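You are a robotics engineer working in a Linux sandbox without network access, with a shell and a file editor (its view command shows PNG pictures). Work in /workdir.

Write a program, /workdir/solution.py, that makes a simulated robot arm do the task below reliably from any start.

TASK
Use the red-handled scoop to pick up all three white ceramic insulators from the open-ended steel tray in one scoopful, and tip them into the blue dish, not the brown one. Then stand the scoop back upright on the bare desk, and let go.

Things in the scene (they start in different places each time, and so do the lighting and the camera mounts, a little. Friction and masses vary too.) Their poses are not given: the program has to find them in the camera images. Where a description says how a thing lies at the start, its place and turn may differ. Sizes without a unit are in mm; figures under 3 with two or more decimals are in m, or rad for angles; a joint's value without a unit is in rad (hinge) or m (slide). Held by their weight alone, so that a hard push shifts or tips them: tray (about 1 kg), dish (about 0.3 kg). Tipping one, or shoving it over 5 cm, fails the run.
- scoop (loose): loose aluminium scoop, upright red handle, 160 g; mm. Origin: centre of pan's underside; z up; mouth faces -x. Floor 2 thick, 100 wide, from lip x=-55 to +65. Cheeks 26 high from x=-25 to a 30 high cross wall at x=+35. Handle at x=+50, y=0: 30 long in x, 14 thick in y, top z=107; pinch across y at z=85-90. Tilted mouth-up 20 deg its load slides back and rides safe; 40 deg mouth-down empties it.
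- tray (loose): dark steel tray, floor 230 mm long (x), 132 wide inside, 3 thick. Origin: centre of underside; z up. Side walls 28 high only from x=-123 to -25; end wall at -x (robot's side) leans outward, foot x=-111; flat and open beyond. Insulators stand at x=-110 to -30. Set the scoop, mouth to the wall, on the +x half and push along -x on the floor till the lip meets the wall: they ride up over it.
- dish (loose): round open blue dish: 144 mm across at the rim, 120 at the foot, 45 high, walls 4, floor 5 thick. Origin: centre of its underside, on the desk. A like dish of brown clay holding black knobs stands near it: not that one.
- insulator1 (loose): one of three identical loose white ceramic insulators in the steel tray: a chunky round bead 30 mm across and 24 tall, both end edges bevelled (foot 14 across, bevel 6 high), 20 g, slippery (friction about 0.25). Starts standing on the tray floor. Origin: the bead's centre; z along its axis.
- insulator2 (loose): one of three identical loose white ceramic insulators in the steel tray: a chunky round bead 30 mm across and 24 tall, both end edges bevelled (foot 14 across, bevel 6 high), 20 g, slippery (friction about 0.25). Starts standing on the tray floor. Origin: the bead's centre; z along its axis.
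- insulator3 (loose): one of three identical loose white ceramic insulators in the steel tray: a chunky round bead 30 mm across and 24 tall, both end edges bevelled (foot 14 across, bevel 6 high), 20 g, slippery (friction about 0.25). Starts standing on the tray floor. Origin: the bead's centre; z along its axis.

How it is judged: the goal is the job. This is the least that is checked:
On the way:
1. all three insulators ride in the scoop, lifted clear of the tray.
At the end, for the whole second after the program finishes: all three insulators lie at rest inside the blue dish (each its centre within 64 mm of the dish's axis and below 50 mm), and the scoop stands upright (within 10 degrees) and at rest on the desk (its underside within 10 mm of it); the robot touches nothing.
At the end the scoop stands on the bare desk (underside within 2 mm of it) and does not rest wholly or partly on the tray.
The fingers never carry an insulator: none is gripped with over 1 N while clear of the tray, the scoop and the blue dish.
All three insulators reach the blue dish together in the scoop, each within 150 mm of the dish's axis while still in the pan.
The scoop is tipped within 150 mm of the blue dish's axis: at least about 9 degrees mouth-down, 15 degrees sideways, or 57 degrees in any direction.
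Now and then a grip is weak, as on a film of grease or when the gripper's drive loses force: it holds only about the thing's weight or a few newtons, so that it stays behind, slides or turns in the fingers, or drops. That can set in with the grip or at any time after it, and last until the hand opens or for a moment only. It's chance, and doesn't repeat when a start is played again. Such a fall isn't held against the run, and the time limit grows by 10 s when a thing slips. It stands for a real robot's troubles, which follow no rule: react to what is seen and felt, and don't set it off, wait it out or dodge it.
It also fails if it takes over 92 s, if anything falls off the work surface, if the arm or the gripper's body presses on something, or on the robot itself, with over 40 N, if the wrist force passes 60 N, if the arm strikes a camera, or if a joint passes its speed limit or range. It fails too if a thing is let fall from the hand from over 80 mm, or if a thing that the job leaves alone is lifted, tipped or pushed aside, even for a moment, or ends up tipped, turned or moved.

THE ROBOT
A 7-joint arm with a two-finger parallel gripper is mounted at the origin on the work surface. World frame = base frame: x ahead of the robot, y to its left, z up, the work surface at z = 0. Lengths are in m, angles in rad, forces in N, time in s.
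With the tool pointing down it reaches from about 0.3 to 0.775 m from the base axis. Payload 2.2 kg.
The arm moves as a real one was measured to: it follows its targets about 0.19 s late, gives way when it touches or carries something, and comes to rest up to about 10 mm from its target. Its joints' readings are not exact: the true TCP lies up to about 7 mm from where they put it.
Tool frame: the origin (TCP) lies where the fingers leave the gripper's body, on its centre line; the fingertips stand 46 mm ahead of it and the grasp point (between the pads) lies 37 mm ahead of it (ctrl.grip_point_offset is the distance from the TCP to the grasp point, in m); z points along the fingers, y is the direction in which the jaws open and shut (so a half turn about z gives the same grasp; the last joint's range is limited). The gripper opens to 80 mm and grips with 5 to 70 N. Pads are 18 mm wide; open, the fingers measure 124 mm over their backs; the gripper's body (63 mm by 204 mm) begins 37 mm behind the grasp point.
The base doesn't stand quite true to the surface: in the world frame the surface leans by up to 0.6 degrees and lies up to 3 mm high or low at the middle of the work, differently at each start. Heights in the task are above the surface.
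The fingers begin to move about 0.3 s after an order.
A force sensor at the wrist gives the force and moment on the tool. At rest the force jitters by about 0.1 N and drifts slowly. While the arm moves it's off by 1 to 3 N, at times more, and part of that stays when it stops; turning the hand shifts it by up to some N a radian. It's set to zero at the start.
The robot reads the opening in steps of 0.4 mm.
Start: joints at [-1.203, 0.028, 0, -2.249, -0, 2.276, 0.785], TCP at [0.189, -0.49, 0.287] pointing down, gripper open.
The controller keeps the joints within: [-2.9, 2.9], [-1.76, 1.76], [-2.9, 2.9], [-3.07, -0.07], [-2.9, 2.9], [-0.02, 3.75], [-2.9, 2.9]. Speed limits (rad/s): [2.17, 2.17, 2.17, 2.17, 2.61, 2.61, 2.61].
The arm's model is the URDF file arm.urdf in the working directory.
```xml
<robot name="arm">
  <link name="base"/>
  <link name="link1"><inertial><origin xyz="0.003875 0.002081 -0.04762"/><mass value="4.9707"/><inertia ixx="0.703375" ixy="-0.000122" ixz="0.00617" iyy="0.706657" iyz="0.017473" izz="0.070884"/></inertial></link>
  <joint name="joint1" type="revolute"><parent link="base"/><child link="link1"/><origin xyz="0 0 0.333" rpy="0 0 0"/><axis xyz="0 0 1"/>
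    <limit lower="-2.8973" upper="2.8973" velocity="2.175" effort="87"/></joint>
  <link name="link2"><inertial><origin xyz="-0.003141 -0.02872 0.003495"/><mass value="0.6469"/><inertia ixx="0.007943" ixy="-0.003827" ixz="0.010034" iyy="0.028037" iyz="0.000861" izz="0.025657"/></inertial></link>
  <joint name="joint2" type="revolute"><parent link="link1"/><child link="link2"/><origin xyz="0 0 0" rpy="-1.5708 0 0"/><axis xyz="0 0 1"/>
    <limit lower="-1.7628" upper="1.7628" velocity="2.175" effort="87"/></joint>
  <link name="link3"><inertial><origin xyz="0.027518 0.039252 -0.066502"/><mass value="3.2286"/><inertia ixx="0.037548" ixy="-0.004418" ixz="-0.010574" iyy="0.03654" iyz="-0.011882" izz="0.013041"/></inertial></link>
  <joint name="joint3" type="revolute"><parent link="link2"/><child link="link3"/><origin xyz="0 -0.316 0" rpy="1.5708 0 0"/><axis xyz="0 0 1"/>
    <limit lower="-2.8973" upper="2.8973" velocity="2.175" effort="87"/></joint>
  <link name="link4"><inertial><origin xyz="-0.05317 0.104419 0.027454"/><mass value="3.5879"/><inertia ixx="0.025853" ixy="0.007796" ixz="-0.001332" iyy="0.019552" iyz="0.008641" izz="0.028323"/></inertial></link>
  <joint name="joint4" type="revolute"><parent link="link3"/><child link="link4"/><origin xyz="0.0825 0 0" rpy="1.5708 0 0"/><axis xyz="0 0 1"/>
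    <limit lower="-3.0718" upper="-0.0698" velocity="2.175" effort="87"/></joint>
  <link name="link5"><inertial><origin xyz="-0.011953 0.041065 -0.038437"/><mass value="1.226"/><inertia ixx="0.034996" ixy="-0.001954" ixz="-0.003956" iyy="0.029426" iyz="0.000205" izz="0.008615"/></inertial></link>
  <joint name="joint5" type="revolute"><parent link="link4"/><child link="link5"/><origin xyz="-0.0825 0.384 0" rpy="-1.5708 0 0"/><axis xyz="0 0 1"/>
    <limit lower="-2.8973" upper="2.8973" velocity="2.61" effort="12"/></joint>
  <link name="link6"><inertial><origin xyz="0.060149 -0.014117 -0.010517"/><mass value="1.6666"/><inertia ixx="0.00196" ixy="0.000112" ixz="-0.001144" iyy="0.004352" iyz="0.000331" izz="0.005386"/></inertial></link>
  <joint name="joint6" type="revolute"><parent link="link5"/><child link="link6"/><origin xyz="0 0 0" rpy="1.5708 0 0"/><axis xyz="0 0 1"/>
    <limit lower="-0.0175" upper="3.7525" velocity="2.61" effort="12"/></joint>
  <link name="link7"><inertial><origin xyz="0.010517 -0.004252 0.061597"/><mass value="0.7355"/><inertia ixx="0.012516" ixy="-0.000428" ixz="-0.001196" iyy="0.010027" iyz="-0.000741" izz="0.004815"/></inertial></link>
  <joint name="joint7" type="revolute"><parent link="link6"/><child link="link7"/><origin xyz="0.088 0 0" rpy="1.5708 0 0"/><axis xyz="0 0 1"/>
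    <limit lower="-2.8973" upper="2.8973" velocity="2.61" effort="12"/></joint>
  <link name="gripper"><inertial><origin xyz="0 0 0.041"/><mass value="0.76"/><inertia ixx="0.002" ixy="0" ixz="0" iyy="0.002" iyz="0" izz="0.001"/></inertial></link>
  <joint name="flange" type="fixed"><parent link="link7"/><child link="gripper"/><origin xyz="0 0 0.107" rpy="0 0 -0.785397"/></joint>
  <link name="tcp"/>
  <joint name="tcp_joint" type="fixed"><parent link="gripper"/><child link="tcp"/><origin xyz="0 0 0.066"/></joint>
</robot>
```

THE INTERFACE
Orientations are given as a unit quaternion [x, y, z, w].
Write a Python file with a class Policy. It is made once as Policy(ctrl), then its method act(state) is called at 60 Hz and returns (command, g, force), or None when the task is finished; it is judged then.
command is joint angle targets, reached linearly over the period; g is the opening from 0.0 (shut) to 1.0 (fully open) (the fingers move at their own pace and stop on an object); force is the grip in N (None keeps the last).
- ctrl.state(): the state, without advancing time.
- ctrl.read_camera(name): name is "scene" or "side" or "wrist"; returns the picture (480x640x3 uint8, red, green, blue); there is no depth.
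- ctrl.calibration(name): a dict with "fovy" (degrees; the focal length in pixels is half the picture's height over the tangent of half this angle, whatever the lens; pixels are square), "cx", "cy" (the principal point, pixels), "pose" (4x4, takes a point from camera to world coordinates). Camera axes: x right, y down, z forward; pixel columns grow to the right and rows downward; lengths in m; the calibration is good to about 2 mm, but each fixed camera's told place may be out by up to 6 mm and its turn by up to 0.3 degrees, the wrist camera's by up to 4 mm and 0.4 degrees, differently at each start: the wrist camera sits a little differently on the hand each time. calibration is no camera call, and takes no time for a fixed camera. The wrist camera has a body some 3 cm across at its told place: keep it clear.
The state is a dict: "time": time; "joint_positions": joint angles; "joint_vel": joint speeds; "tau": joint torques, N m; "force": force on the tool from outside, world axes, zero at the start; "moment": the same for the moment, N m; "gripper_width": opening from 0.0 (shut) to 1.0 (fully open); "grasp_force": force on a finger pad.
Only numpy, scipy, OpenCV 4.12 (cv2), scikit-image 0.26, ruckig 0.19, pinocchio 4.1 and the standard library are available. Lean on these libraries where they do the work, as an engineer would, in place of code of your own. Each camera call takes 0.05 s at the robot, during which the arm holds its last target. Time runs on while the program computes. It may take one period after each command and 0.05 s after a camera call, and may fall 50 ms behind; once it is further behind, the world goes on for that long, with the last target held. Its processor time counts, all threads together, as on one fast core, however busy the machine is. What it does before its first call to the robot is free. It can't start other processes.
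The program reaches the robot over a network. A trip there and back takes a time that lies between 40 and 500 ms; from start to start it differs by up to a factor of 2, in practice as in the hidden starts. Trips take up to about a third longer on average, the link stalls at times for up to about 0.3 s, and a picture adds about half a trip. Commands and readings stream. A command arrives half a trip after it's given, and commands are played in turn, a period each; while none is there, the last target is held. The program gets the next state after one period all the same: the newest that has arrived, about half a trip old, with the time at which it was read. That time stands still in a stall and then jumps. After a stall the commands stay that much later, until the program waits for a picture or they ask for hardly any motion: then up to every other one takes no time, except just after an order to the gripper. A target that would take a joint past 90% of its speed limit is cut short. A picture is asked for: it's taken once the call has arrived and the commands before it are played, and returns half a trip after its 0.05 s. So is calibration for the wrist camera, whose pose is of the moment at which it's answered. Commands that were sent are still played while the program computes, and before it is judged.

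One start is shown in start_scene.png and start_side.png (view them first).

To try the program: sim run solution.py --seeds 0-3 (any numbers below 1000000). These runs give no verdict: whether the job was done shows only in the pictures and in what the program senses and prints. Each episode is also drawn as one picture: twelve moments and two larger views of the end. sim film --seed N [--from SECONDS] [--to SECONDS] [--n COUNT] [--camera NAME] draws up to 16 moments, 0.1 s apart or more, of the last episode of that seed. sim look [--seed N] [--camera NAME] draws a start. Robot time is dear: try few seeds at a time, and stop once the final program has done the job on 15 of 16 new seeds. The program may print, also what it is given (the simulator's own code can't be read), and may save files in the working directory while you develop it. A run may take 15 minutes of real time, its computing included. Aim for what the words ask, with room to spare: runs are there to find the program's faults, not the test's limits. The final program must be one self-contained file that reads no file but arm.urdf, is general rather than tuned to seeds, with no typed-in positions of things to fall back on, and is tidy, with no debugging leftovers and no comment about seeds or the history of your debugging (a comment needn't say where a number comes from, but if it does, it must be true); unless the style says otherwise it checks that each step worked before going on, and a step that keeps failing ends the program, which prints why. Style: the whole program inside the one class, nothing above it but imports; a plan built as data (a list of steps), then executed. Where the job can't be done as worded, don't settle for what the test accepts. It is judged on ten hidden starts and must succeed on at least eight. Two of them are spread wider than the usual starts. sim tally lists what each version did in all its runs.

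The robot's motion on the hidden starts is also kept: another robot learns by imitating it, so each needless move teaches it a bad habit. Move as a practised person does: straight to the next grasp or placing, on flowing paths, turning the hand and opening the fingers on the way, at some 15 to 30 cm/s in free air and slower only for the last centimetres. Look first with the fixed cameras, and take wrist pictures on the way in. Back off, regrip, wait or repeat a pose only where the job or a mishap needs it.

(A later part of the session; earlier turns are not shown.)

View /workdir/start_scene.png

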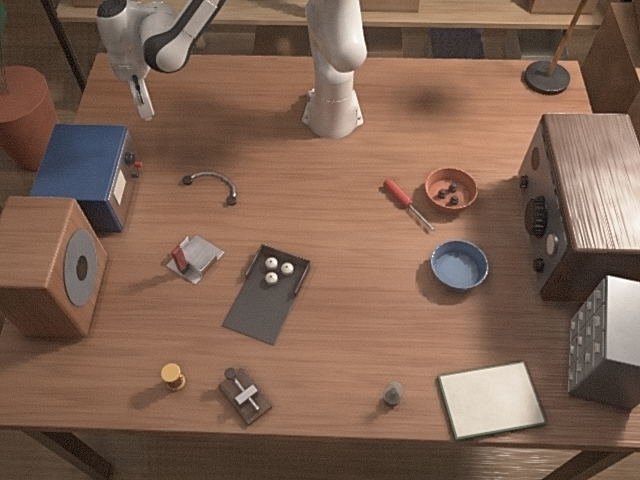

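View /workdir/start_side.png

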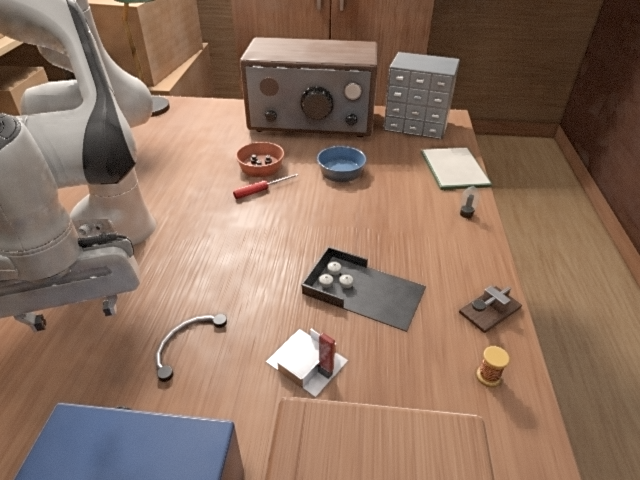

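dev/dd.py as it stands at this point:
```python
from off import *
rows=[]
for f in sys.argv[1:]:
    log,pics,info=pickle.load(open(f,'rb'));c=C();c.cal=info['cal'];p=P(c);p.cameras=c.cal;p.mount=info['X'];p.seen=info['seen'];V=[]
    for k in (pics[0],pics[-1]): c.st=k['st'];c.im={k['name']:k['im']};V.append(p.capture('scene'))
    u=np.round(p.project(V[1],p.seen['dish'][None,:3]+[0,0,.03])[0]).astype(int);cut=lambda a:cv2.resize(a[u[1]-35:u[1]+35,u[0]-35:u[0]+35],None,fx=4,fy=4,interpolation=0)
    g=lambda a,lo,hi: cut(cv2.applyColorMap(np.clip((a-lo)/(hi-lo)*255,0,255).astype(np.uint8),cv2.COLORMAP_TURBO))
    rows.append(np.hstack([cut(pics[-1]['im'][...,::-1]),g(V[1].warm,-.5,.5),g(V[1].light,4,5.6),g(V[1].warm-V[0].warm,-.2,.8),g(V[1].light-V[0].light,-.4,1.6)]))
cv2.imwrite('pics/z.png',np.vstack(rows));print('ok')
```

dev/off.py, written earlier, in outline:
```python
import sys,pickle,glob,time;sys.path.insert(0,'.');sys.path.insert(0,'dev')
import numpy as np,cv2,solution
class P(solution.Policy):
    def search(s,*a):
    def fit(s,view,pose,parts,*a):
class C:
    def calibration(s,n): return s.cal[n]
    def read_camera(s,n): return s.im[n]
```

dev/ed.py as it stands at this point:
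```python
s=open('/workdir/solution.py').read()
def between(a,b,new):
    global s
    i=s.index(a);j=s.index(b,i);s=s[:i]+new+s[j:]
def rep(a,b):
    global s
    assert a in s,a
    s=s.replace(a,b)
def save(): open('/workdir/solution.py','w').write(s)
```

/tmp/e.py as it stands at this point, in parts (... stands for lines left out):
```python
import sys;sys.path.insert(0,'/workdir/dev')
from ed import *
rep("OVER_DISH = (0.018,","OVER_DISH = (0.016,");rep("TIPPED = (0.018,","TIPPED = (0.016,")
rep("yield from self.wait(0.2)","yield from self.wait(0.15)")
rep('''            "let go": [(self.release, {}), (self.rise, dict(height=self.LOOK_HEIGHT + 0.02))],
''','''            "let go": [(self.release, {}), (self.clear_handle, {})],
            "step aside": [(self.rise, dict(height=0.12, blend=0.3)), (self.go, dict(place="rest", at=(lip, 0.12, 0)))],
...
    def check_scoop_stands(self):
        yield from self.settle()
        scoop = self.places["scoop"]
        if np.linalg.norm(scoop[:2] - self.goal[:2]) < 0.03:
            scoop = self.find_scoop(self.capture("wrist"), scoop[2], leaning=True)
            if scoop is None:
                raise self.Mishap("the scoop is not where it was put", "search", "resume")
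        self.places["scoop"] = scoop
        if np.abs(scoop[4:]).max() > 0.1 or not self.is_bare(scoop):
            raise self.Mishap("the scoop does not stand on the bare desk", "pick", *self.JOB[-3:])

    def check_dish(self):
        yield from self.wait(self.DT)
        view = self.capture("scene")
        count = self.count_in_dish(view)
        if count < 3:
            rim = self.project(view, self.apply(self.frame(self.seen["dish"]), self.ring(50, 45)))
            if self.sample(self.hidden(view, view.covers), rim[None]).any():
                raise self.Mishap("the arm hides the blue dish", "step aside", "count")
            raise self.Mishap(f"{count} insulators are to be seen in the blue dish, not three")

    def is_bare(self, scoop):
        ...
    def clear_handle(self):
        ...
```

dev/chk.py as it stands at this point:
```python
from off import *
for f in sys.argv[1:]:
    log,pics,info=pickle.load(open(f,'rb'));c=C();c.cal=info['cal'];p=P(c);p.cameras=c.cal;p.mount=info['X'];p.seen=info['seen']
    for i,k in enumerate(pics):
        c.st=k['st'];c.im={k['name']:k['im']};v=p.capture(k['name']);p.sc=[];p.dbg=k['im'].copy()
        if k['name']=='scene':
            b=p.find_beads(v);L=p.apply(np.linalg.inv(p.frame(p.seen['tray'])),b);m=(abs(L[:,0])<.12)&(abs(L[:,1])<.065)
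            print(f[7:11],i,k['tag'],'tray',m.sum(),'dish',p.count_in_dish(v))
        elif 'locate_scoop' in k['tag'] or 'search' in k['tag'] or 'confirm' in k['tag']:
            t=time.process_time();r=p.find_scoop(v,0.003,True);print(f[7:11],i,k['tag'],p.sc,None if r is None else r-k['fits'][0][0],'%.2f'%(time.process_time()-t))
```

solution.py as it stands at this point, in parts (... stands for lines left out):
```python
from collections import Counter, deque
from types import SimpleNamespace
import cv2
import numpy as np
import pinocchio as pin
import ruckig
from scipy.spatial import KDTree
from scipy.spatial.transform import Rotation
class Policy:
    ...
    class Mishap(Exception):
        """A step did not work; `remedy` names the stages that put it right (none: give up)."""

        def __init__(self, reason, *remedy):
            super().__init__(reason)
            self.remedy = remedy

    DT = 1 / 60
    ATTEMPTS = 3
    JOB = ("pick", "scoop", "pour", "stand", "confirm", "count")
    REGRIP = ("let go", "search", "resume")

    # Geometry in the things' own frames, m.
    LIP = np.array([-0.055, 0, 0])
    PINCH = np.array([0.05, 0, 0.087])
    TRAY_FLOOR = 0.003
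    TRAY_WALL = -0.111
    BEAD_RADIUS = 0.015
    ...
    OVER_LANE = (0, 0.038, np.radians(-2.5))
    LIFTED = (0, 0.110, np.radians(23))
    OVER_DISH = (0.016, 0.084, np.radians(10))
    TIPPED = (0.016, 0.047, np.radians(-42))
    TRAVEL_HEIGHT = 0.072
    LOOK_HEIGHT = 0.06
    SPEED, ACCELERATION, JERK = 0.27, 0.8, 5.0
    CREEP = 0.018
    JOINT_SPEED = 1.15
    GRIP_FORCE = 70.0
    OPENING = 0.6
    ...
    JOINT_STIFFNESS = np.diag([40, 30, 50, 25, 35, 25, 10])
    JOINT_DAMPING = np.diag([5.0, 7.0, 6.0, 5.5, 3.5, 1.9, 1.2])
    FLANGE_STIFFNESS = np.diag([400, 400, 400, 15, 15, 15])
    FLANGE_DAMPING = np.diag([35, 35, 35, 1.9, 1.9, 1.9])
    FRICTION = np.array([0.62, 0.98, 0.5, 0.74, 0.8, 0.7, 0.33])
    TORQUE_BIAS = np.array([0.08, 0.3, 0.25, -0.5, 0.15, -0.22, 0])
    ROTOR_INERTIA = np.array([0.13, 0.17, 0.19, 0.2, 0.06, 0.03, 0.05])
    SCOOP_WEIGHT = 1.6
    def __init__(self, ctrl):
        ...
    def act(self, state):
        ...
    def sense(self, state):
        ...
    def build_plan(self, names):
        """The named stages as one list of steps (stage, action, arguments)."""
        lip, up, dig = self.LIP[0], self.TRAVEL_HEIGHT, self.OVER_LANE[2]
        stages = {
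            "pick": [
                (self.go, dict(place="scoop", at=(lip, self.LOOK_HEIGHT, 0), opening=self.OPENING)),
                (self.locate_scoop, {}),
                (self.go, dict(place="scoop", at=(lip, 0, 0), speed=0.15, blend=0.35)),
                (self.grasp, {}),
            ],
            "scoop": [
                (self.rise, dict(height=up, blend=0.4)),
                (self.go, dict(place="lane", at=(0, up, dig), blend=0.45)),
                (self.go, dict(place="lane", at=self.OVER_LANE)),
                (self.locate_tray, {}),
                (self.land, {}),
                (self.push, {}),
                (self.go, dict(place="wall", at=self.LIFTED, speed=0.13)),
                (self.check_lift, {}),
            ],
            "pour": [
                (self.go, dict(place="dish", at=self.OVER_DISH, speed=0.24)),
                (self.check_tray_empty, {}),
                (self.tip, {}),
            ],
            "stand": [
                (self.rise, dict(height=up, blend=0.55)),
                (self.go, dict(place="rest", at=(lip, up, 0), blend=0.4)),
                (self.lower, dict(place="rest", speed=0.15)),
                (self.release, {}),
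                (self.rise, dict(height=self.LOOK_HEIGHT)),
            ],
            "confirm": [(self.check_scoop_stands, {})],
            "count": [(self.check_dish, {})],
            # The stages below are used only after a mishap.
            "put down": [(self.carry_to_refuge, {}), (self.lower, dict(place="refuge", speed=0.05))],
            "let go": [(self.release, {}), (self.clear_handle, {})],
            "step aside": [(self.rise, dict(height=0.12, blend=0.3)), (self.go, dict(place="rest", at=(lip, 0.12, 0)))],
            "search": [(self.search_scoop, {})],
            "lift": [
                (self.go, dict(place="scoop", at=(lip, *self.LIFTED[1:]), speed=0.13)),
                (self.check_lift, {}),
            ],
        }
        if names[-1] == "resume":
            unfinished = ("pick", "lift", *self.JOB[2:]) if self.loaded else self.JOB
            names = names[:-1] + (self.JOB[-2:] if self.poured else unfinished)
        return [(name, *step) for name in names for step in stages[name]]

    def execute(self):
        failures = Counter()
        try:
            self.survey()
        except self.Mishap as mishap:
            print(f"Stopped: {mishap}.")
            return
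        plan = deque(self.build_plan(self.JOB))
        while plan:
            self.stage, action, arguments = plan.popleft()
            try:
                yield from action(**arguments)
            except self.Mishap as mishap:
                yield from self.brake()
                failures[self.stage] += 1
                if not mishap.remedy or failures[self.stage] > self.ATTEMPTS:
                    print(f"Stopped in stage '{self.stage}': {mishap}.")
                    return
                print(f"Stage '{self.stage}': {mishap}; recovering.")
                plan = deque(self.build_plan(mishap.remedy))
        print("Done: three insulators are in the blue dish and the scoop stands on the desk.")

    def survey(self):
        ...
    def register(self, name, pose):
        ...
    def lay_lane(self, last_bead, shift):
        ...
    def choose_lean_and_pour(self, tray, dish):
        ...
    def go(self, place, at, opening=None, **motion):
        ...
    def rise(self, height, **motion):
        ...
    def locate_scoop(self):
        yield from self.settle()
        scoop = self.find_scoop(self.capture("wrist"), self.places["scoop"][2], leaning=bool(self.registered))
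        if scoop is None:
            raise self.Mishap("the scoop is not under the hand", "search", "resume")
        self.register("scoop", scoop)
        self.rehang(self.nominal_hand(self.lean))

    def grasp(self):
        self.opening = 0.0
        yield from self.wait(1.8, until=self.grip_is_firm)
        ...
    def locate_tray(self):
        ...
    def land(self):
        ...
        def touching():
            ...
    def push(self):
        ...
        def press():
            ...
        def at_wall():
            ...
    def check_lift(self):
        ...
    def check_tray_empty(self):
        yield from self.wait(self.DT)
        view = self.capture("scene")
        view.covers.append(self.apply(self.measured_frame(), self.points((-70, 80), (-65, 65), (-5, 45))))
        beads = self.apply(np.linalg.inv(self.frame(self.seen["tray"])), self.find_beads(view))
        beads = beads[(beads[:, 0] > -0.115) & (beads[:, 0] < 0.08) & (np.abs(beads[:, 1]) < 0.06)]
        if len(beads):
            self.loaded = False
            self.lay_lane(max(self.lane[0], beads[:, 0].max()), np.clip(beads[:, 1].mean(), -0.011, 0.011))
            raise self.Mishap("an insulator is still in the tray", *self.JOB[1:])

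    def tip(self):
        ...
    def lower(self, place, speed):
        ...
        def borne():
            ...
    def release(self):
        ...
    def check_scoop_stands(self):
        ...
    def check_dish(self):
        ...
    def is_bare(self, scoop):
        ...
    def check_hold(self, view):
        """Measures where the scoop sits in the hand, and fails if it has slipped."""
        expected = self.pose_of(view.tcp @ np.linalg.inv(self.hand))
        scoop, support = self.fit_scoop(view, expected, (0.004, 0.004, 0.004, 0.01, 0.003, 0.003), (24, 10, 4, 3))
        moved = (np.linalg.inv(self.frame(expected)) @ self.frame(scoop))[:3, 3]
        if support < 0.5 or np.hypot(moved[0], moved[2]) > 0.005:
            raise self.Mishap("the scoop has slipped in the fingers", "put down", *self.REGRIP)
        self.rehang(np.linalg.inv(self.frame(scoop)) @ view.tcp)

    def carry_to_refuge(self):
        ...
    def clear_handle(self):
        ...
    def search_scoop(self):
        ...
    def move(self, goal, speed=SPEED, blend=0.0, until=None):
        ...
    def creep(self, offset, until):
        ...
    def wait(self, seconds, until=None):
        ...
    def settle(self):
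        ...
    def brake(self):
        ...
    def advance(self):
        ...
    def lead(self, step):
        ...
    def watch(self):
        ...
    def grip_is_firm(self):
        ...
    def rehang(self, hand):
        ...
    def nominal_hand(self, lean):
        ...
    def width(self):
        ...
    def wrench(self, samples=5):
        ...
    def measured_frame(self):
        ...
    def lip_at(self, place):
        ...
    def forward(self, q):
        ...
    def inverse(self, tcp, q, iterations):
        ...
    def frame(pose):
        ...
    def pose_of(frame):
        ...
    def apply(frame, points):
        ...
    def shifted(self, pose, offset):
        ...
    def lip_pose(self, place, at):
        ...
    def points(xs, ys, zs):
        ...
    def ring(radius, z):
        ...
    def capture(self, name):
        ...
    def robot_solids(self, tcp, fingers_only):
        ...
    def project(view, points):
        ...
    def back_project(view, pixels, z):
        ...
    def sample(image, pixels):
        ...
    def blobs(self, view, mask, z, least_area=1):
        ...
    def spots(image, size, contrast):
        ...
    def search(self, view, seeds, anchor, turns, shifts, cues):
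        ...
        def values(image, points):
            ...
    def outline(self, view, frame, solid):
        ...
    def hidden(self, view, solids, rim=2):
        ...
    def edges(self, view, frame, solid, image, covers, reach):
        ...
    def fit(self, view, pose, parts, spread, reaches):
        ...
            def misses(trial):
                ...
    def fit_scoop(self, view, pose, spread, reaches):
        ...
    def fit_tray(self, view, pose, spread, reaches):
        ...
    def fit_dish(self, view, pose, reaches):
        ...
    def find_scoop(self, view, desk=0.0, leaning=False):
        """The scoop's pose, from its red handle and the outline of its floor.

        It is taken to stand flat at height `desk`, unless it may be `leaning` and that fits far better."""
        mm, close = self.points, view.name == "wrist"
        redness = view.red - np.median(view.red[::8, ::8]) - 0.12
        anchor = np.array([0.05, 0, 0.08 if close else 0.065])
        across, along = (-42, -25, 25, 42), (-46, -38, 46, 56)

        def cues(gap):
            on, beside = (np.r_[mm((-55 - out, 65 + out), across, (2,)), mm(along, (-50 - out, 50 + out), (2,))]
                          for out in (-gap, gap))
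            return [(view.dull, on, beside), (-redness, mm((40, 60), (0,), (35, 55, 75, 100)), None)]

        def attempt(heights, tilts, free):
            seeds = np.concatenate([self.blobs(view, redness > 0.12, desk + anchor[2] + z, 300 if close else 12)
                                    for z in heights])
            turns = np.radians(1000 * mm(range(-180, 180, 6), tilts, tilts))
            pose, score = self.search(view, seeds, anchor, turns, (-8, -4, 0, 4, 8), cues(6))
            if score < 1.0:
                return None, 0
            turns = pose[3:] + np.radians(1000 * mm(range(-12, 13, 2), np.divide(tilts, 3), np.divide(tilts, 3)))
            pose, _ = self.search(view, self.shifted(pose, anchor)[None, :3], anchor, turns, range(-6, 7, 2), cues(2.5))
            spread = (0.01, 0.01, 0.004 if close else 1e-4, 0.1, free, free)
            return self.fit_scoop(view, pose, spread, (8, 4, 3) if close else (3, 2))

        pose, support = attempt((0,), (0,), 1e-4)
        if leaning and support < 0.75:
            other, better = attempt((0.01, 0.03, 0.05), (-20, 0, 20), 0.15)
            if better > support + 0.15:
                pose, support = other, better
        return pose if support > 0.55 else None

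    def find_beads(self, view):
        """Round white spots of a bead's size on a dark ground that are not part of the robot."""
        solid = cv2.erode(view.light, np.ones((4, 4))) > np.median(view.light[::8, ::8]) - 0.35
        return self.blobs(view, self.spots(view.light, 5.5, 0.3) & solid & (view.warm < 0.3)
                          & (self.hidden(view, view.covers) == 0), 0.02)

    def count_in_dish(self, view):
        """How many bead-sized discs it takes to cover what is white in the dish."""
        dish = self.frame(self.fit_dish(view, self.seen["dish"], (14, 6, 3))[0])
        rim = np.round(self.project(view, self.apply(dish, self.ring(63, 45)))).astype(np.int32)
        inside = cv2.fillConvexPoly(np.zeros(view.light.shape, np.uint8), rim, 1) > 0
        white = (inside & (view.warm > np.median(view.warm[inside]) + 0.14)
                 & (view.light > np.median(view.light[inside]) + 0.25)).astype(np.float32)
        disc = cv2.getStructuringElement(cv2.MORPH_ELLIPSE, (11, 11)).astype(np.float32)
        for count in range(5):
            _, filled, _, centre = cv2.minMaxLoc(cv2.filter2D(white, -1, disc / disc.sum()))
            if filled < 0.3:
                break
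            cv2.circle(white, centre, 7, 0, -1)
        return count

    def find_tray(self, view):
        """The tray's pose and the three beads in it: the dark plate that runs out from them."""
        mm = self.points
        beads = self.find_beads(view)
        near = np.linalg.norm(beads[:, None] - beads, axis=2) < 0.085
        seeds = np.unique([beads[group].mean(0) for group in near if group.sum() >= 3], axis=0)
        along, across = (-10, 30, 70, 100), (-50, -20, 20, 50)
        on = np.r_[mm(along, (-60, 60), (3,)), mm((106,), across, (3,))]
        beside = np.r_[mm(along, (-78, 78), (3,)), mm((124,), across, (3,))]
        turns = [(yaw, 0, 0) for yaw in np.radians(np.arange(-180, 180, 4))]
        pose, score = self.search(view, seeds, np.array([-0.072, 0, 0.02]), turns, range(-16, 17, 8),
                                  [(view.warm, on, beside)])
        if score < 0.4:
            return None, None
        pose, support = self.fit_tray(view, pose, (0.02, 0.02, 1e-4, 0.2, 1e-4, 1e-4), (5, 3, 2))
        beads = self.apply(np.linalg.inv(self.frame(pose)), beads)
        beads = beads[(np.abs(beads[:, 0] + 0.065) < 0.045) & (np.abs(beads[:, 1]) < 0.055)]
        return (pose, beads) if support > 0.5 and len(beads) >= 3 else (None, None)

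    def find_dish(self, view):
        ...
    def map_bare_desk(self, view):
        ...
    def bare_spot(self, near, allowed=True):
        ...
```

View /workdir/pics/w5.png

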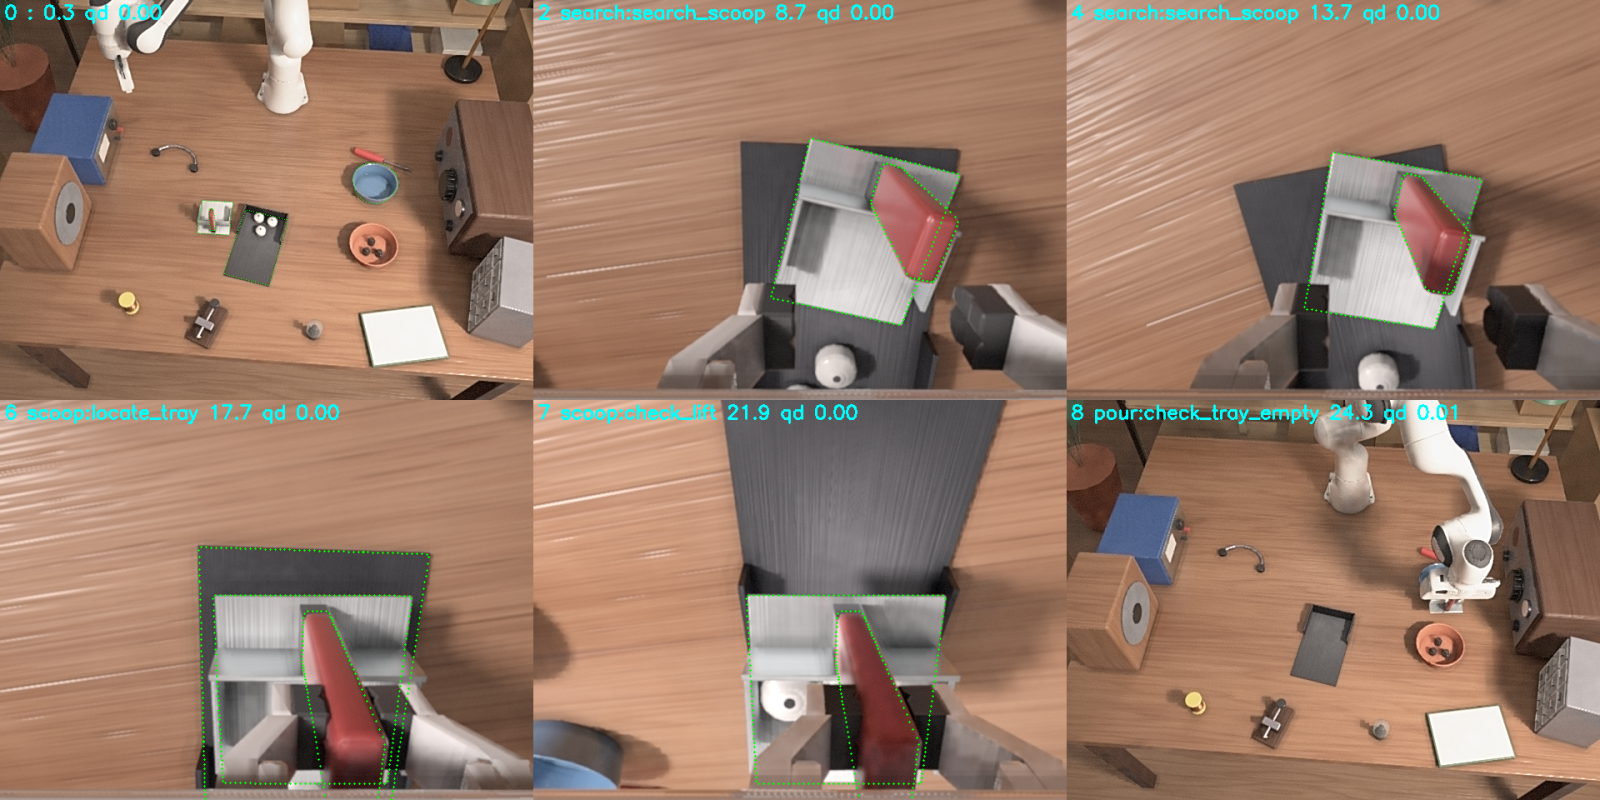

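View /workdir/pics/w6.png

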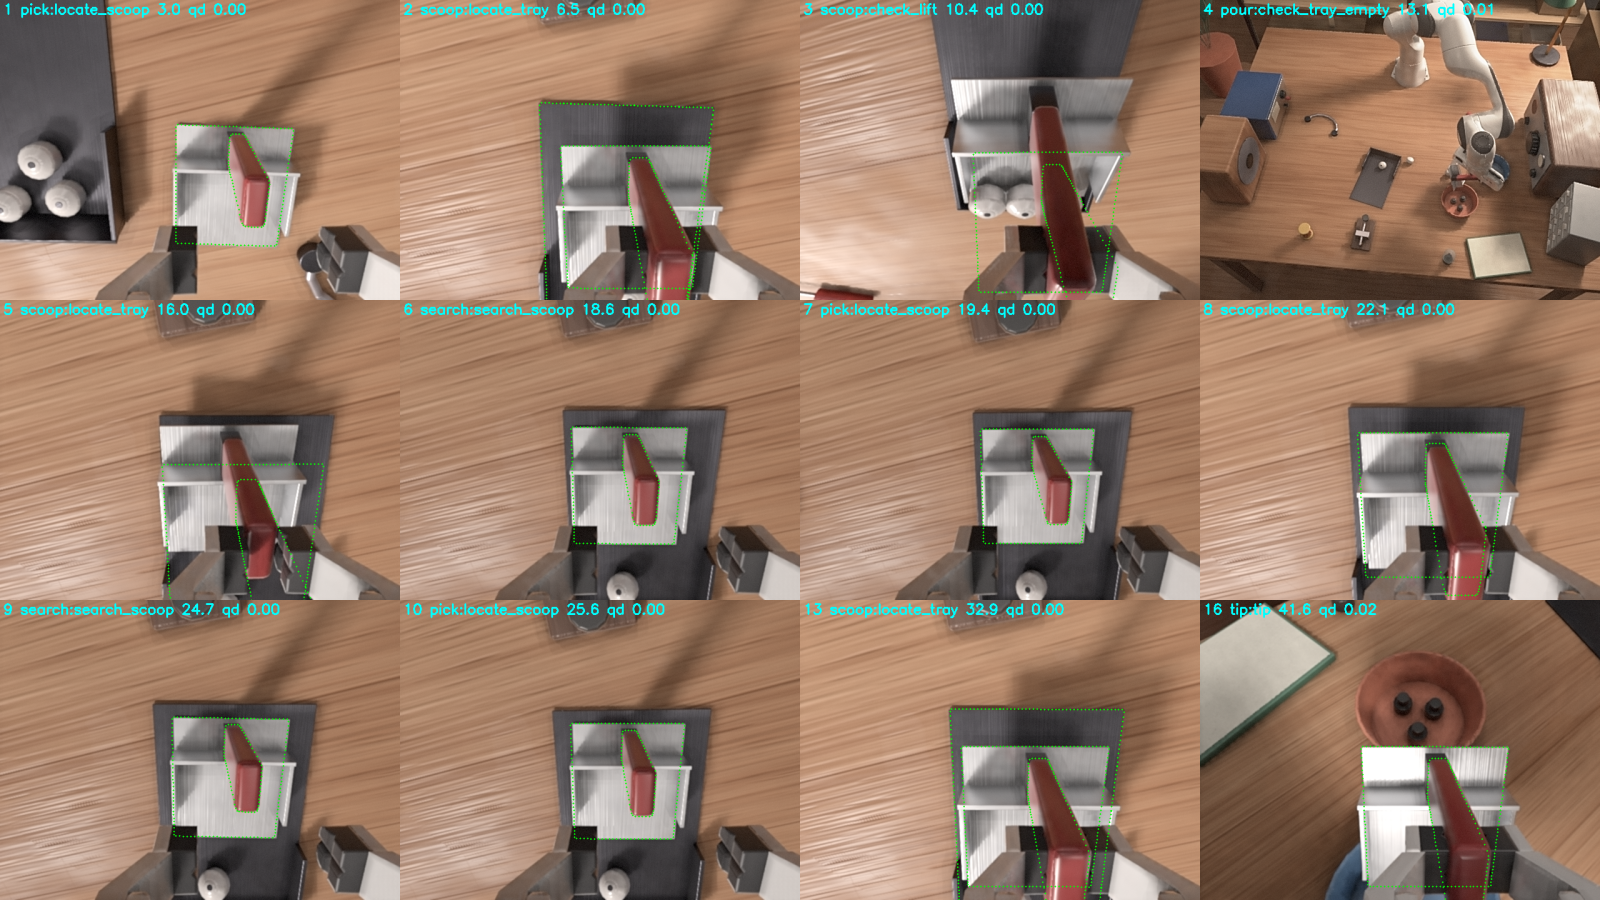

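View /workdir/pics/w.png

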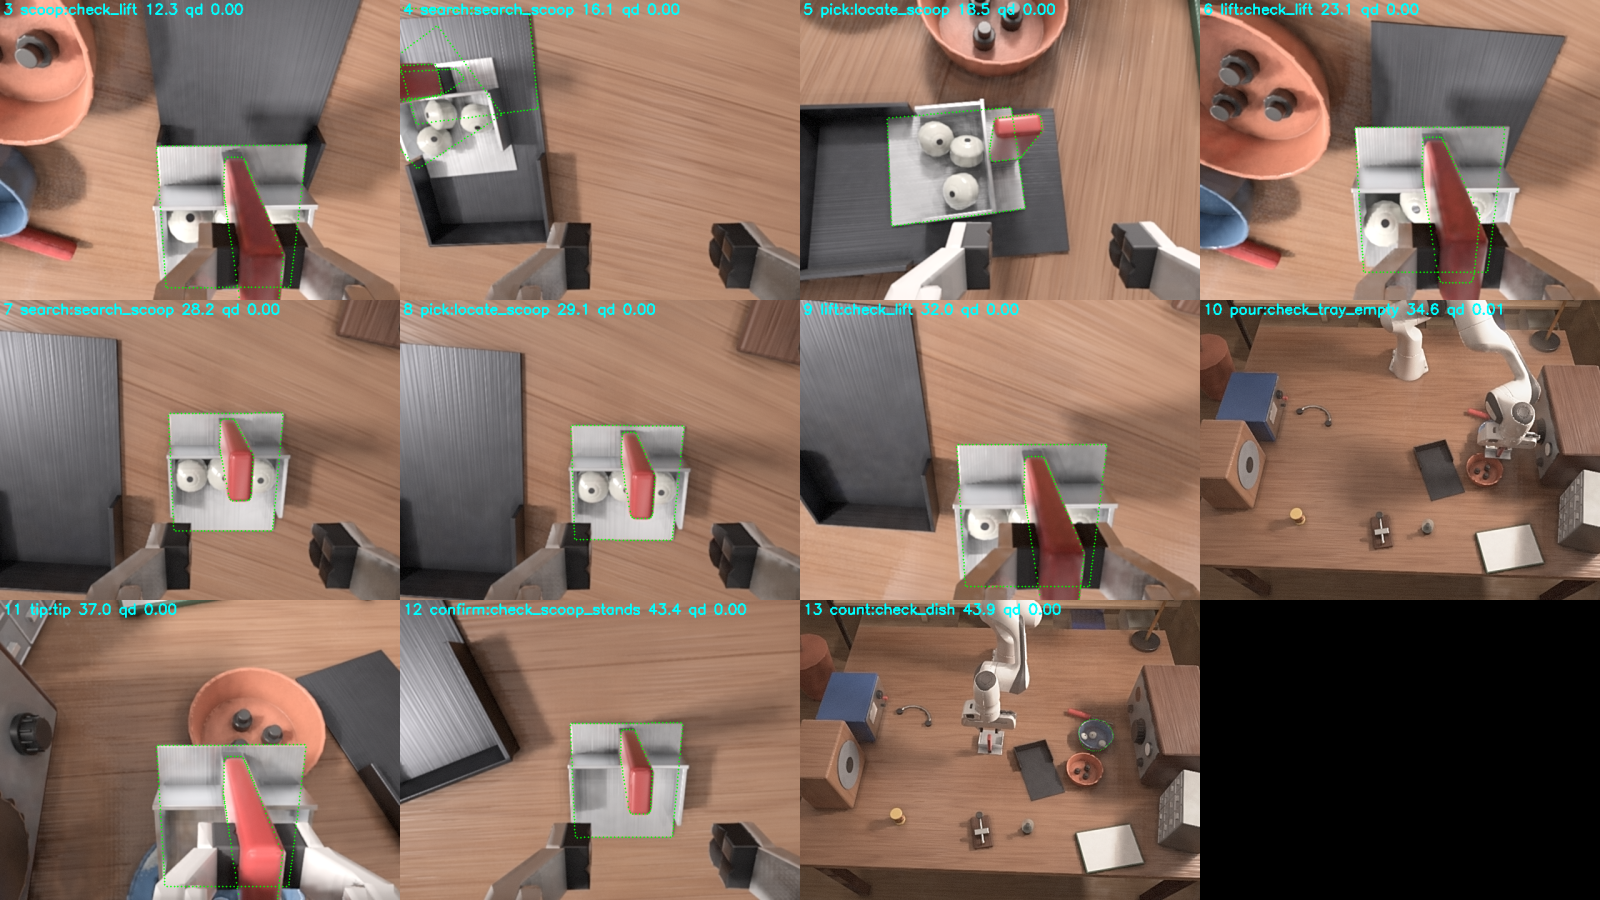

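```bash
cd /workdir; python dev/dd.py logs/r_2952.pkl logs/r_fa16.pkl logs/r_776c.pkl; cat > dev/bs.py <<'E'
from off import *
def stats(v,p,T):
    sp=cv2.GaussianBlur(v.light,(0,0),2.5)-cv2.blur(v.light,(23,23));m=p.spots(v.light,5.5,.2)&(p.hidden(v,v.covers)==0);med=np.median(v.light[::8,::8]);o=[]
    for y,x in zip(*np.nonzero(m)):
        L=p.apply(np.linalg.inv(p.frame(T)),p.back_project(v,np.array([[x,y]]),.02))[0]
        if abs(L[0])<.12 and abs(L[1])<.065:
            a=np.linspace(0,6.28,16,endpoint=False);R=lambda r:p.sample(v.light,np.c_[x+r*np.cos(a),y+r*np.sin(a)][None])[0]
            o.append([sp[y,x],np.percentile(R(3.2),25)-med,np.percentile(R(3.2),25)-np.percentile(R(8.5),50),v.warm[y,x]])
    return o
O=[]
for f in sorted(glob.glob('data/g*.pkl')):
    d=pickle.load(open(f,'rb'));c=C();c.cal={n:d[n+'_cal'] for n in('scene','side','wrist')};c.im=d;c.st=d['st'];p=solution.Policy(c);p.state=c.st;p.survey();O+=stats(p.capture('scene'),p,p.seen['tray'])
O=np.array(O);print(len(O),'true-ish sorted by contrast\n',O[np.argsort(O[:,0])[[0,1,2,3,4,5,6,-1]]],O[O[:,0]>.45].min(0))
for f in glob.glob('logs/r_*.pkl'):
    log,pics,info=pickle.load(open(f,'rb'));c=C();c.cal=info['cal'];p=P(c);p.cameras=c.cal;p.mount=info['X']
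    for k in pics[1:]:
        if k['name']=='scene':
            c.st=k['st'];c.im={'scene':k['im']};o=stats(p.capture('scene'),p,info['seen']['tray'])
            if o:print(f,k['tag'],np.array(o).ravel())
for n in ('30f3','fa16'):
    log,pics,info=pickle.load(open('logs/r_%s.pkl'%n,'rb'));last=None;print(n)
    for l in log:
        s=(round(l['grasp_force']/8)*8,round(l['gripper_width']*80/7)*7)
        if s!=last and (s[1]<=14): print('  %.2f'%l['time'],l['tag'],'F %.1f w %.1f'%(l['grasp_force'],l['gripper_width']*80),end=';')
        last=s
E
python dev/bs.py
```

View /workdir/pics/z.png

```text
ok
72 true-ish sorted by contrast
 [[0.52  0.341 0.755 0.102]
 [0.529 0.43  0.794 0.087]
 [0.578 0.328 0.933 0.131]
 [0.585 0.445 0.888 0.036]
 [0.593 0.529 0.886 0.056]
 [0.609 0.433 0.906 0.05 ]
 [0.615 0.388 0.988 0.081]
 [1.032 0.42  1.543 0.087]] [0.52  0.328 0.755 0.026]
logs/r_776c.pkl pour:check_tray_empty [ 0.227 -0.586  0.117  0.069]
logs/r_776c.pkl confirm:check_end [ 0.211 -0.617  0.106  0.068]
logs/r_30f3.pkl pour:check_tray_empty [ 0.266 -0.3    0.003  0.061  0.38  -0.277  0.463  0.062]
logs/r_30f3.pkl pour:check_tray_empty [ 0.262 -0.303 -0.012  0.059  0.378 -0.272  0.451  0.062]
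logs/r_30f3.pkl pour:check_tray_empty [ 0.262 -0.296  0.012  0.06   0.382 -0.281  0.384  0.06 ]
logs/r_30f3.pkl pour:check_tray_empty [ 0.267 -0.294  0.014  0.064  0.38  -0.29   0.436  0.059]
logs/r_fa16.pkl pour:check_tray_empty [0.679 0.311 0.772 0.139]
logs/r_526c.pkl pour:check_tray_empty [ 0.219 -0.588  0.105  0.067]
logs/r_526c.pkl confirm:check_end [0.203 0.034 0.175 0.502]
30f3
  4.39 pick:grasp F 0.0 w 16.8;  4.42 scoop:rise F 50.7 w 13.7;  4.44 scoop:rise F 70.0 w 13.4;  5.88 scoop:go lane F 5.0 w 13.7;  6.17 put down:carry_to_refuge F 0.0 w 14.1;  6.97 let go:release F 5.3 w 17.2;  6.99 let go:release F 3.9 w 16.4;  7.03 let go:release F 4.6 w 14.1;  7.04 let go:release F 4.0 w 13.0;  7.08 let go:release F 4.7 w 9.9;  7.16 let go:release F 5.3 w 2.7;  7.22 let go:release F 1.9 w 0.8;  7.26 let go:release F 5.2 w 0.4;  7.28 let go:release F 3.5 w 0.4;  7.30 let go:release F 4.6 w 0.4;  7.33 let go:release F 2.8 w 0.4;  7.49 let go:release F 3.1 w 3.8;  7.58 let go:release F 3.8 w 11.1;  11.00 pick:grasp F 0.0 w 16.0;  11.03 scoop:rise F 70.0 w 13.4;  11.23 scoop:rise F 29.5 w 13.7;  11.25 scoop:rise F 16.6 w 13.7;  11.27 scoop:rise F 9.3 w 13.7;  11.32 scoop:rise F 3.9 w 13.7;  11.70 put down:lower refuge F 0.0 w 7.3;  11.73 put down:lower refuge F 0.0 w 3.4;  11.83 put down:lower refuge F 7.5 w 0.4;  11.85 put down:lower refuge F 0.5 w 0.4;  11.87 put down:lower refuge F 4.4 w 0.4;  11.88 put down:lower refuge F 2.7 w 0.4;  12.45 let go:release F 0.8 w 3.8;  12.53 let go:release F 1.5 w 11.1;  15.92 pick:grasp F 0.0 w 16.0;  15.95 scoop:rise F 70.0 w 13.4;fa16
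  4.17 pick:grasp F 0.0 w 16.0;  4.20 scoop:rise F 51.1 w 13.7;  4.22 scoop:rise F 69.9 w 13.4;  7.85 scoop:push F 4.8 w 13.7;  14.00 scoop:go lane F 4.3 w 17.2;  17.03 let go:release F 70.1 w 13.0;  17.33 let go:release F 18.7 w 13.4;  17.34 let go:release F 4.9 w 13.7;  17.36 let go:release F 0.0 w 14.9;  20.62 pick:grasp F 0.0 w 16.0;  20.66 scoop:rise F 70.0 w 13.4;  21.05 scoop:go lane F 39.3 w 13.7;  21.07 scoop:go lane F 18.5 w 13.7;  21.16 scoop:go lane F 70.0 w 13.4;  23.49 let go:release F 29.5 w 13.7;  23.51 let go:release F 0.1 w 14.5;  26.93 pick:grasp F 0.0 w 16.0;  26.96 scoop:rise F 52.5 w 13.7;  26.98 scoop:rise F 69.9 w 13.4;  27.17 scoop:rise F 52.5 w 13.7;  27.18 scoop:rise F 29.5 w 13.7;  27.20 scoop:rise F 16.6 w 13.7;  27.22 scoop:rise F 9.3 w 13.7;  27.27 scoop:rise F 3.6 w 13.7;  27.52 scoop:go lane F 0.0 w 9.5;  27.58 scoop:go lane F 0.0 w 2.7;  28.32 let go:release F 0.0 w 5.3;  28.38 let go:release F 0.0 w 11.1;  31.44 pick:grasp F 0.3 w 16.0;  31.47 scoop:rise F 52.5 w 13.7;  31.48 scoop:rise F 69.9 w 13.4;  45.17 stand:release F 29.5 w 13.7;  45.18 stand:release F 0.0 w 14.5;
```

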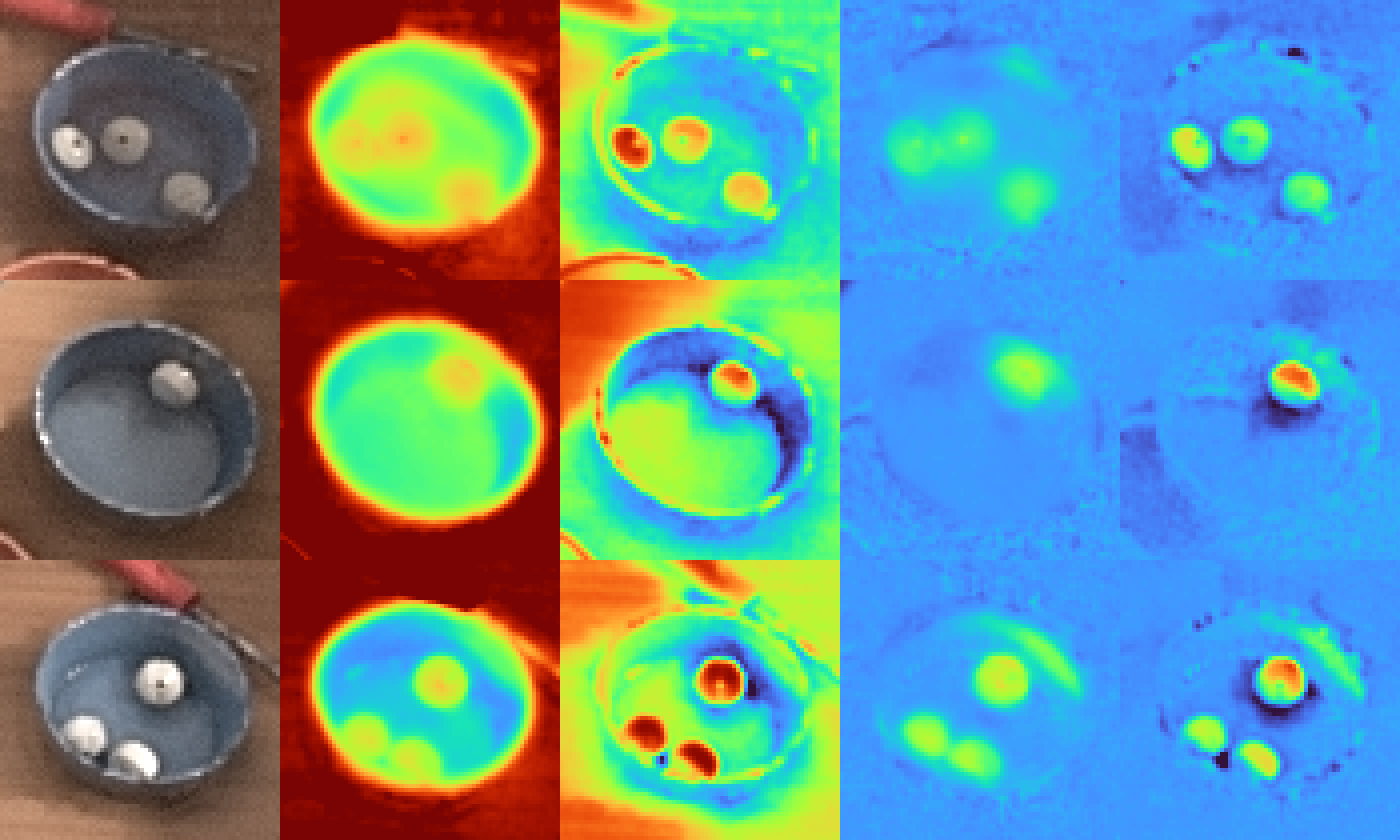

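```bash
cd /workdir; cat > /tmp/e.py <<'E'
import sys;sys.path.insert(0,'/workdir/dev')
from ed import *
rep("ATTEMPTS = 3","RETRIES = 4");rep("self.ATTEMPTS","self.RETRIES")
between("    def find_beads","        disc = cv2",'''    def find_beads(self, view, contrast):
        """Round white spots of a bead's size on a dark ground that are not part of the robot."""
        bright = cv2.blur(view.light, (7, 7)) > np.median(view.light[::8, ::8]) - 0.15
        return self.blobs(view, self.spots(view.light, 5.5, contrast) & bright & (view.warm < 0.3)
                          & (self.hidden(view, view.covers) == 0), 0.02)

    def count_in_dish(self, view):
        """How many bead-sized discs it takes to cover what has turned white in the dish since the survey."""
        poses = self.seen["dish"], self.fit_dish(view, self.seen["dish"], (14, 6, 3))[0]
        was, rim = (self.project(view, self.apply(self.frame(pose), self.ring(66, 45))) for pose in poses)
        shift = np.c_[np.eye(2), (rim - was).mean(0)]
        light, warm = (cv2.warpAffine(image, shift, image.shape[::-1])
                       for image in (self.first_view.light, self.first_view.warm))
        inside = cv2.fillConvexPoly(np.zeros(light.shape, np.uint8), np.round(rim).astype(np.int32), 1) > 0
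        white = (inside & (view.light > light + 0.4) & (view.warm > warm + 0.05)).astype(np.float32)
''')
rep('''self.seen["tray"])), self.find_beads(view))''','''self.seen["tray"])), self.find_beads(view, 0.45))''')
rep("beads = self.find_beads(view)\n","beads = self.find_beads(view, 0.25)\n")
rep('''        view = self.capture("scene")
        scoop, dish =''','''        view = self.first_view = self.capture("scene")
        scoop, dish =''')
rep("if support < 0.5 or np.hypot(moved[0], moved[2]) > 0.005:","if support < 0.68 or np.hypot(moved[0], moved[2]) > 0.005 or abs(moved[1]) > 0.007:")
rep('''        self.register("scoop", scoop)
        self.rehang(self.nominal_hand(self.lean))
''','''        self.register("scoop", scoop)
        self.rehang(self.nominal_hand(self.lean))
        off = self.pose_of(np.linalg.inv(self.frame(scoop)) @ self.frame(self.goal))
        if np.hypot(off[0], off[1]) > 0.03 or np.abs(off[3:]).max() > 0.25 or off[2] < 0.04:
            raise self.Mishap("the hand is not squarely over the scoop", *self.picking)
''')
rep('''        if names[-1] == "resume":
            unfinished = ("pick", "lift", *self.JOB[2:]) if self.loaded else self.JOB
            names = names[:-1] + (self.JOB[-2:] if self.poured else unfinished)
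        return [(name, *step) for name in names for step in stages[name]]
''','''        if names[-1] == "resume":
            names = names[:-1] + (self.JOB[-2:] if self.poured else self.job_from_pick())
        return [(name, *step) for name in names for step in stages[name]]

    def job_from_pick(self):
        """The stages that are left if the scoop has to be picked up now."""
        if self.poured:
            return "pick", *self.JOB[-3:]
        return ("pick", "lift", *self.JOB[2:]) if self.loaded else self.JOB
''')
rep("*self.picking)","*self.job_from_pick())")
rep('''bare desk", "pick", *self.JOB[-3:])''','''bare desk", *self.job_from_pick())''')
rep('''        return pose if support > 0.55 else None
''','''        if support < 0.55:
            return None
        handle = self.project(view, self.apply(self.frame(pose), self.scoop_handle))
        return pose if np.all((handle > 0) & (handle < view.warm.shape[::-1])) else None
''')
save()
E
python /tmp/e.py; sed -i "s/b=p.find_beads(v);/\n            if i==0: p.first_view=v\n            b=p.find_beads(v,.45);/; s/^            $//" dev/chk.py; python dev/chk.py logs/r_*.pkl | grep -E "dish [0-9]|None|2952" | grep -v " 0 : tray 3 dish 0" | cut -c1-150; python dev/off.py | wc -l
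```

```text
2952 1 pick:locate_scoop [1.8, 1.8, '0.99'] [ 0.  0.  0. -0. -0. -0.] 0.03
2952 4 search:search_scoop [1.09, 1.05, '0.32', 1.46, 1.49, '0.70'] None 0.12
2952 5 pick:locate_scoop [1.36, 1.22, '0.82'] [-0.     0.    -0.    -0.001  0.     0.   ] 0.03
2952 7 search:search_scoop [1.86, 1.78, '0.92'] [-0.    -0.    -0.     0.001  0.    -0.   ] 0.03
2952 8 pick:locate_scoop [1.8, 1.75, '0.89'] [-0. -0. -0. -0.  0.  0.] 0.03
2952 10 pour:check_tray_empty tray 0 dish 4
2952 12 confirm:check_scoop_stands [1.78, 1.73, '0.90'] [-0.    -0.    -0.     0.001  0.     0.   ] 0.02
2952 13 count:check_dish tray 0 dish 3
30f3 8 pour:check_tray_empty tray 0 dish 4
30f3 11 pour:check_tray_empty tray 0 dish 4
30f3 14 pour:check_tray_empty tray 0 dish 4
30f3 17 pour:check_tray_empty tray 0 dish 4
526c 4 pour:check_tray_empty tray 0 dish 4
526c 16 pour:check_tray_empty tray 0 dish 4
526c 19 confirm:check_end tray 0 dish 3
776c 6 pour:check_tray_empty tray 0 dish 4
776c 9 confirm:check_end tray 0 dish 4
dbb9 6 pour:check_tray_empty tray 0 dish 4
dbb9 9 confirm:check_end tray 0 dish 3
e73c 7 pour:check_tray_empty tray 0 dish 4
e73c 10 confirm:check_end tray 0 dish 2
e8b6 6 pour:check_tray_empty tray 0 dish 4
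e8b6 9 confirm:check_end tray 0 dish 3
fa16 4 pour:check_tray_empty tray 1 dish 4
fa16 15 pour:check_tray_empty tray 0 dish 4
fa16 18 count:check_dish tray 0 dish 1
24
```

```bash
cd /workdir; cat > /tmp/e.py <<'E'
import sys;sys.path.insert(0,'/workdir/dev')
from ed import *
rep('''        white = (inside & (view.light > light + 0.4) & (view.warm > warm + 0.05)).astype(np.float32)
''','''        white = inside & (view.light > light + 0.4) & (view.warm > warm + 0.05) & (self.hidden(view, view.covers) == 0)
        white = cv2.morphologyEx(white.astype(np.float32), cv2.MORPH_OPEN, np.ones((4, 4)))
''')
save()
E
python /tmp/e.py; python dev/chk.py logs/r_*.pkl | grep -E "(count|confirm).*dish [0-9]"
t(){ python dev/mk.py dev/f$1.py "$2"; sim run dev/f$1.py --seeds $1-$1 > /tmp/o$1.txt 2>&1; }
t 6 "('scoop:push',0.3,'grease',60)" & t 8 "('tip:tip',0.9,'grease',60)" & t 9 "('stand:go rest',0.5,'drop',0.5)" & t 10 "('pour:go dish',0.4,'weak',60)" & wait; cat /tmp/o{6,8,9,10}.txt | cut -c1-420
```

```text
2952 13 count:check_dish tray 0 dish 2
526c 19 confirm:check_end tray 0 dish 3
776c 9 confirm:check_end tray 0 dish 3
dbb9 9 confirm:check_end tray 0 dish 3
e73c 10 confirm:check_end tray 0 dish 2
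e8b6 9 confirm:check_end tray 0 dish 3
fa16 18 count:check_dish tray 0 dish 1
seed 6: ran (37.19 s, 0.2 s of it while the program computed)
  peaks (forces smoothed over 0.04 s; joint_speed as a share of its limit): {'wrist_N': 5.75, 'joint_speed': 0.73}
  printed:
    Stage 'scoop': the scoop has slipped in the fingers; recovering.
    Stage 'scoop': the scoop has dropped; recovering.
    Done: three insulators are in the blue dish and the scoop stands on the desk.
    logs/r_bfbb.pkl lean 0 FAULT ('scoop:push', 0.3, 'grease', 60) | locate_sco2 [   7   12    8 -124] 0.86 | locate_tra2 [ 1  0  1 -1] 0.91 | locate_tra1 [  4  -1  -1 -25] 1.00 | locate_tra1 [ 16  -1  -1 -25] 1.00 | check_lift2 [-1 -7  0 -2] 0.26 | search_sco2 [ 3  0  7 -9] 0.88 | locate_sco2 [ 1  2  0 17] 0.88 | search_sco2 [  4   2   5 -13] 0.90 | locate_sco2 [ 1  3  1 17] 0.87 | locate_tra2 [ 0  0 -1 -1] 0.93 | l
seed 6 drawn, picture: /workdir/pics/film_38_6.png
1 run
seed 8: ran (26.83 s, 0.25 s of it while the program computed)
  peaks (forces smoothed over 0.04 s; joint_speed as a share of its limit): {'wrist_N': 4.62, 'joint_speed': 0.65}
  printed:
    Stage 'tip': the scoop has slipped in the fingers; recovering.
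    Done: three insulators are in the blue dish and the scoop stands on the desk.
    logs/r_0c0b.pkl lean 0 FAULT ('tip:tip', 0.9, 'grease', 60) | locate_sco2 [4 2 4 7] 0.91 | locate_tra2 [ 2  2  1 10] 0.90 | locate_tra1 [  8  -1   0 -29] 1.00 | locate_tra1 [  0  -1   0 -14] 0.35 | check_lift2 [0 0 0 3] 0.90 | tip2 [ 5  0 -4 -4] 0.73 | search_sco2 [-2  1  1 21] 0.82 | check_scoo2 [-2  1  0 20] 0.81
seed 8 drawn, picture: /workdir/pics/film_37_8.png
1 run
seed 9: ran (21.54 s, 0.33 s of it while the program computed)
  peaks (forces smoothed over 0.04 s; joint_speed as a share of its limit): {'wrist_N': 3.25, 'joint_speed': 0.72}
  printed:
    Stage 'stand': the scoop has dropped; recovering.
    Done: three insulators are in the blue dish and the scoop stands on the desk.
    logs/r_d10d.pkl lean 0 FAULT ('stand:go rest', 0.5, 'drop', 0.5) | locate_sco2 [3 2 6 5] 1.00 | locate_tra2 [ 1 -1  0 -1] 0.88 | locate_tra1 [  7   1  -4 -29] 1.00 | locate_tra1 [  0   0  -4 -12] 0.36 | check_lift2 [0 0 0 1] 0.92 | tip2 [-1  0 -1  3] 0.91
seed 9 drawn, picture: /workdir/pics/film_36_9.png
1 run
seed 10: ran (48.78 s, 0.23 s of it while the program computed)
  peaks (forces smoothed over 0.04 s; joint_speed as a share of its limit): {'wrist_N': 5.04, 'joint_speed': 0.66}
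  printed:
    Stage 'pour': the grip has weakened; recovering.
    Stage 'lift': the grip has weakened; recovering.
    Stage 'put down': the scoop did not come to bear on the surface; recovering.
    Stage 'pour': an insulator is still in the tray; recovering.
    Stopped in stage 'count': 2 insulators are to be seen in the blue dish, not three.
    logs/r_7f41.pkl lean 0 FAULT ('pour:go dish', 0.4, 'weak', 60) | locate_sco2 [2 1 3 3] 0.99 | locate_tra2 [ 1  3  0 12] 0.91 | locate_tra1 [  3   1   0 -31] 1.00 | locate_tra1 [ 15   1   0 -31] 1.00 | check_lift2 [0 0 0 2] 0.83 | search_sco2 [-1  0  1 33] 0.90 | locate_sco2 [-1 -1  0 32] 0.88 | search_sco2 [ 0  0  1 34] 0.89 | locate_sco2 [ 0  0  0 33] 0.88 | check_lift2 [0 3 0 5] 0.86 | locate_tra2 [0 0 0 5] 0.9
seed 10 drawn, picture: /workdir/pics/film_35_10.png
1 run
```

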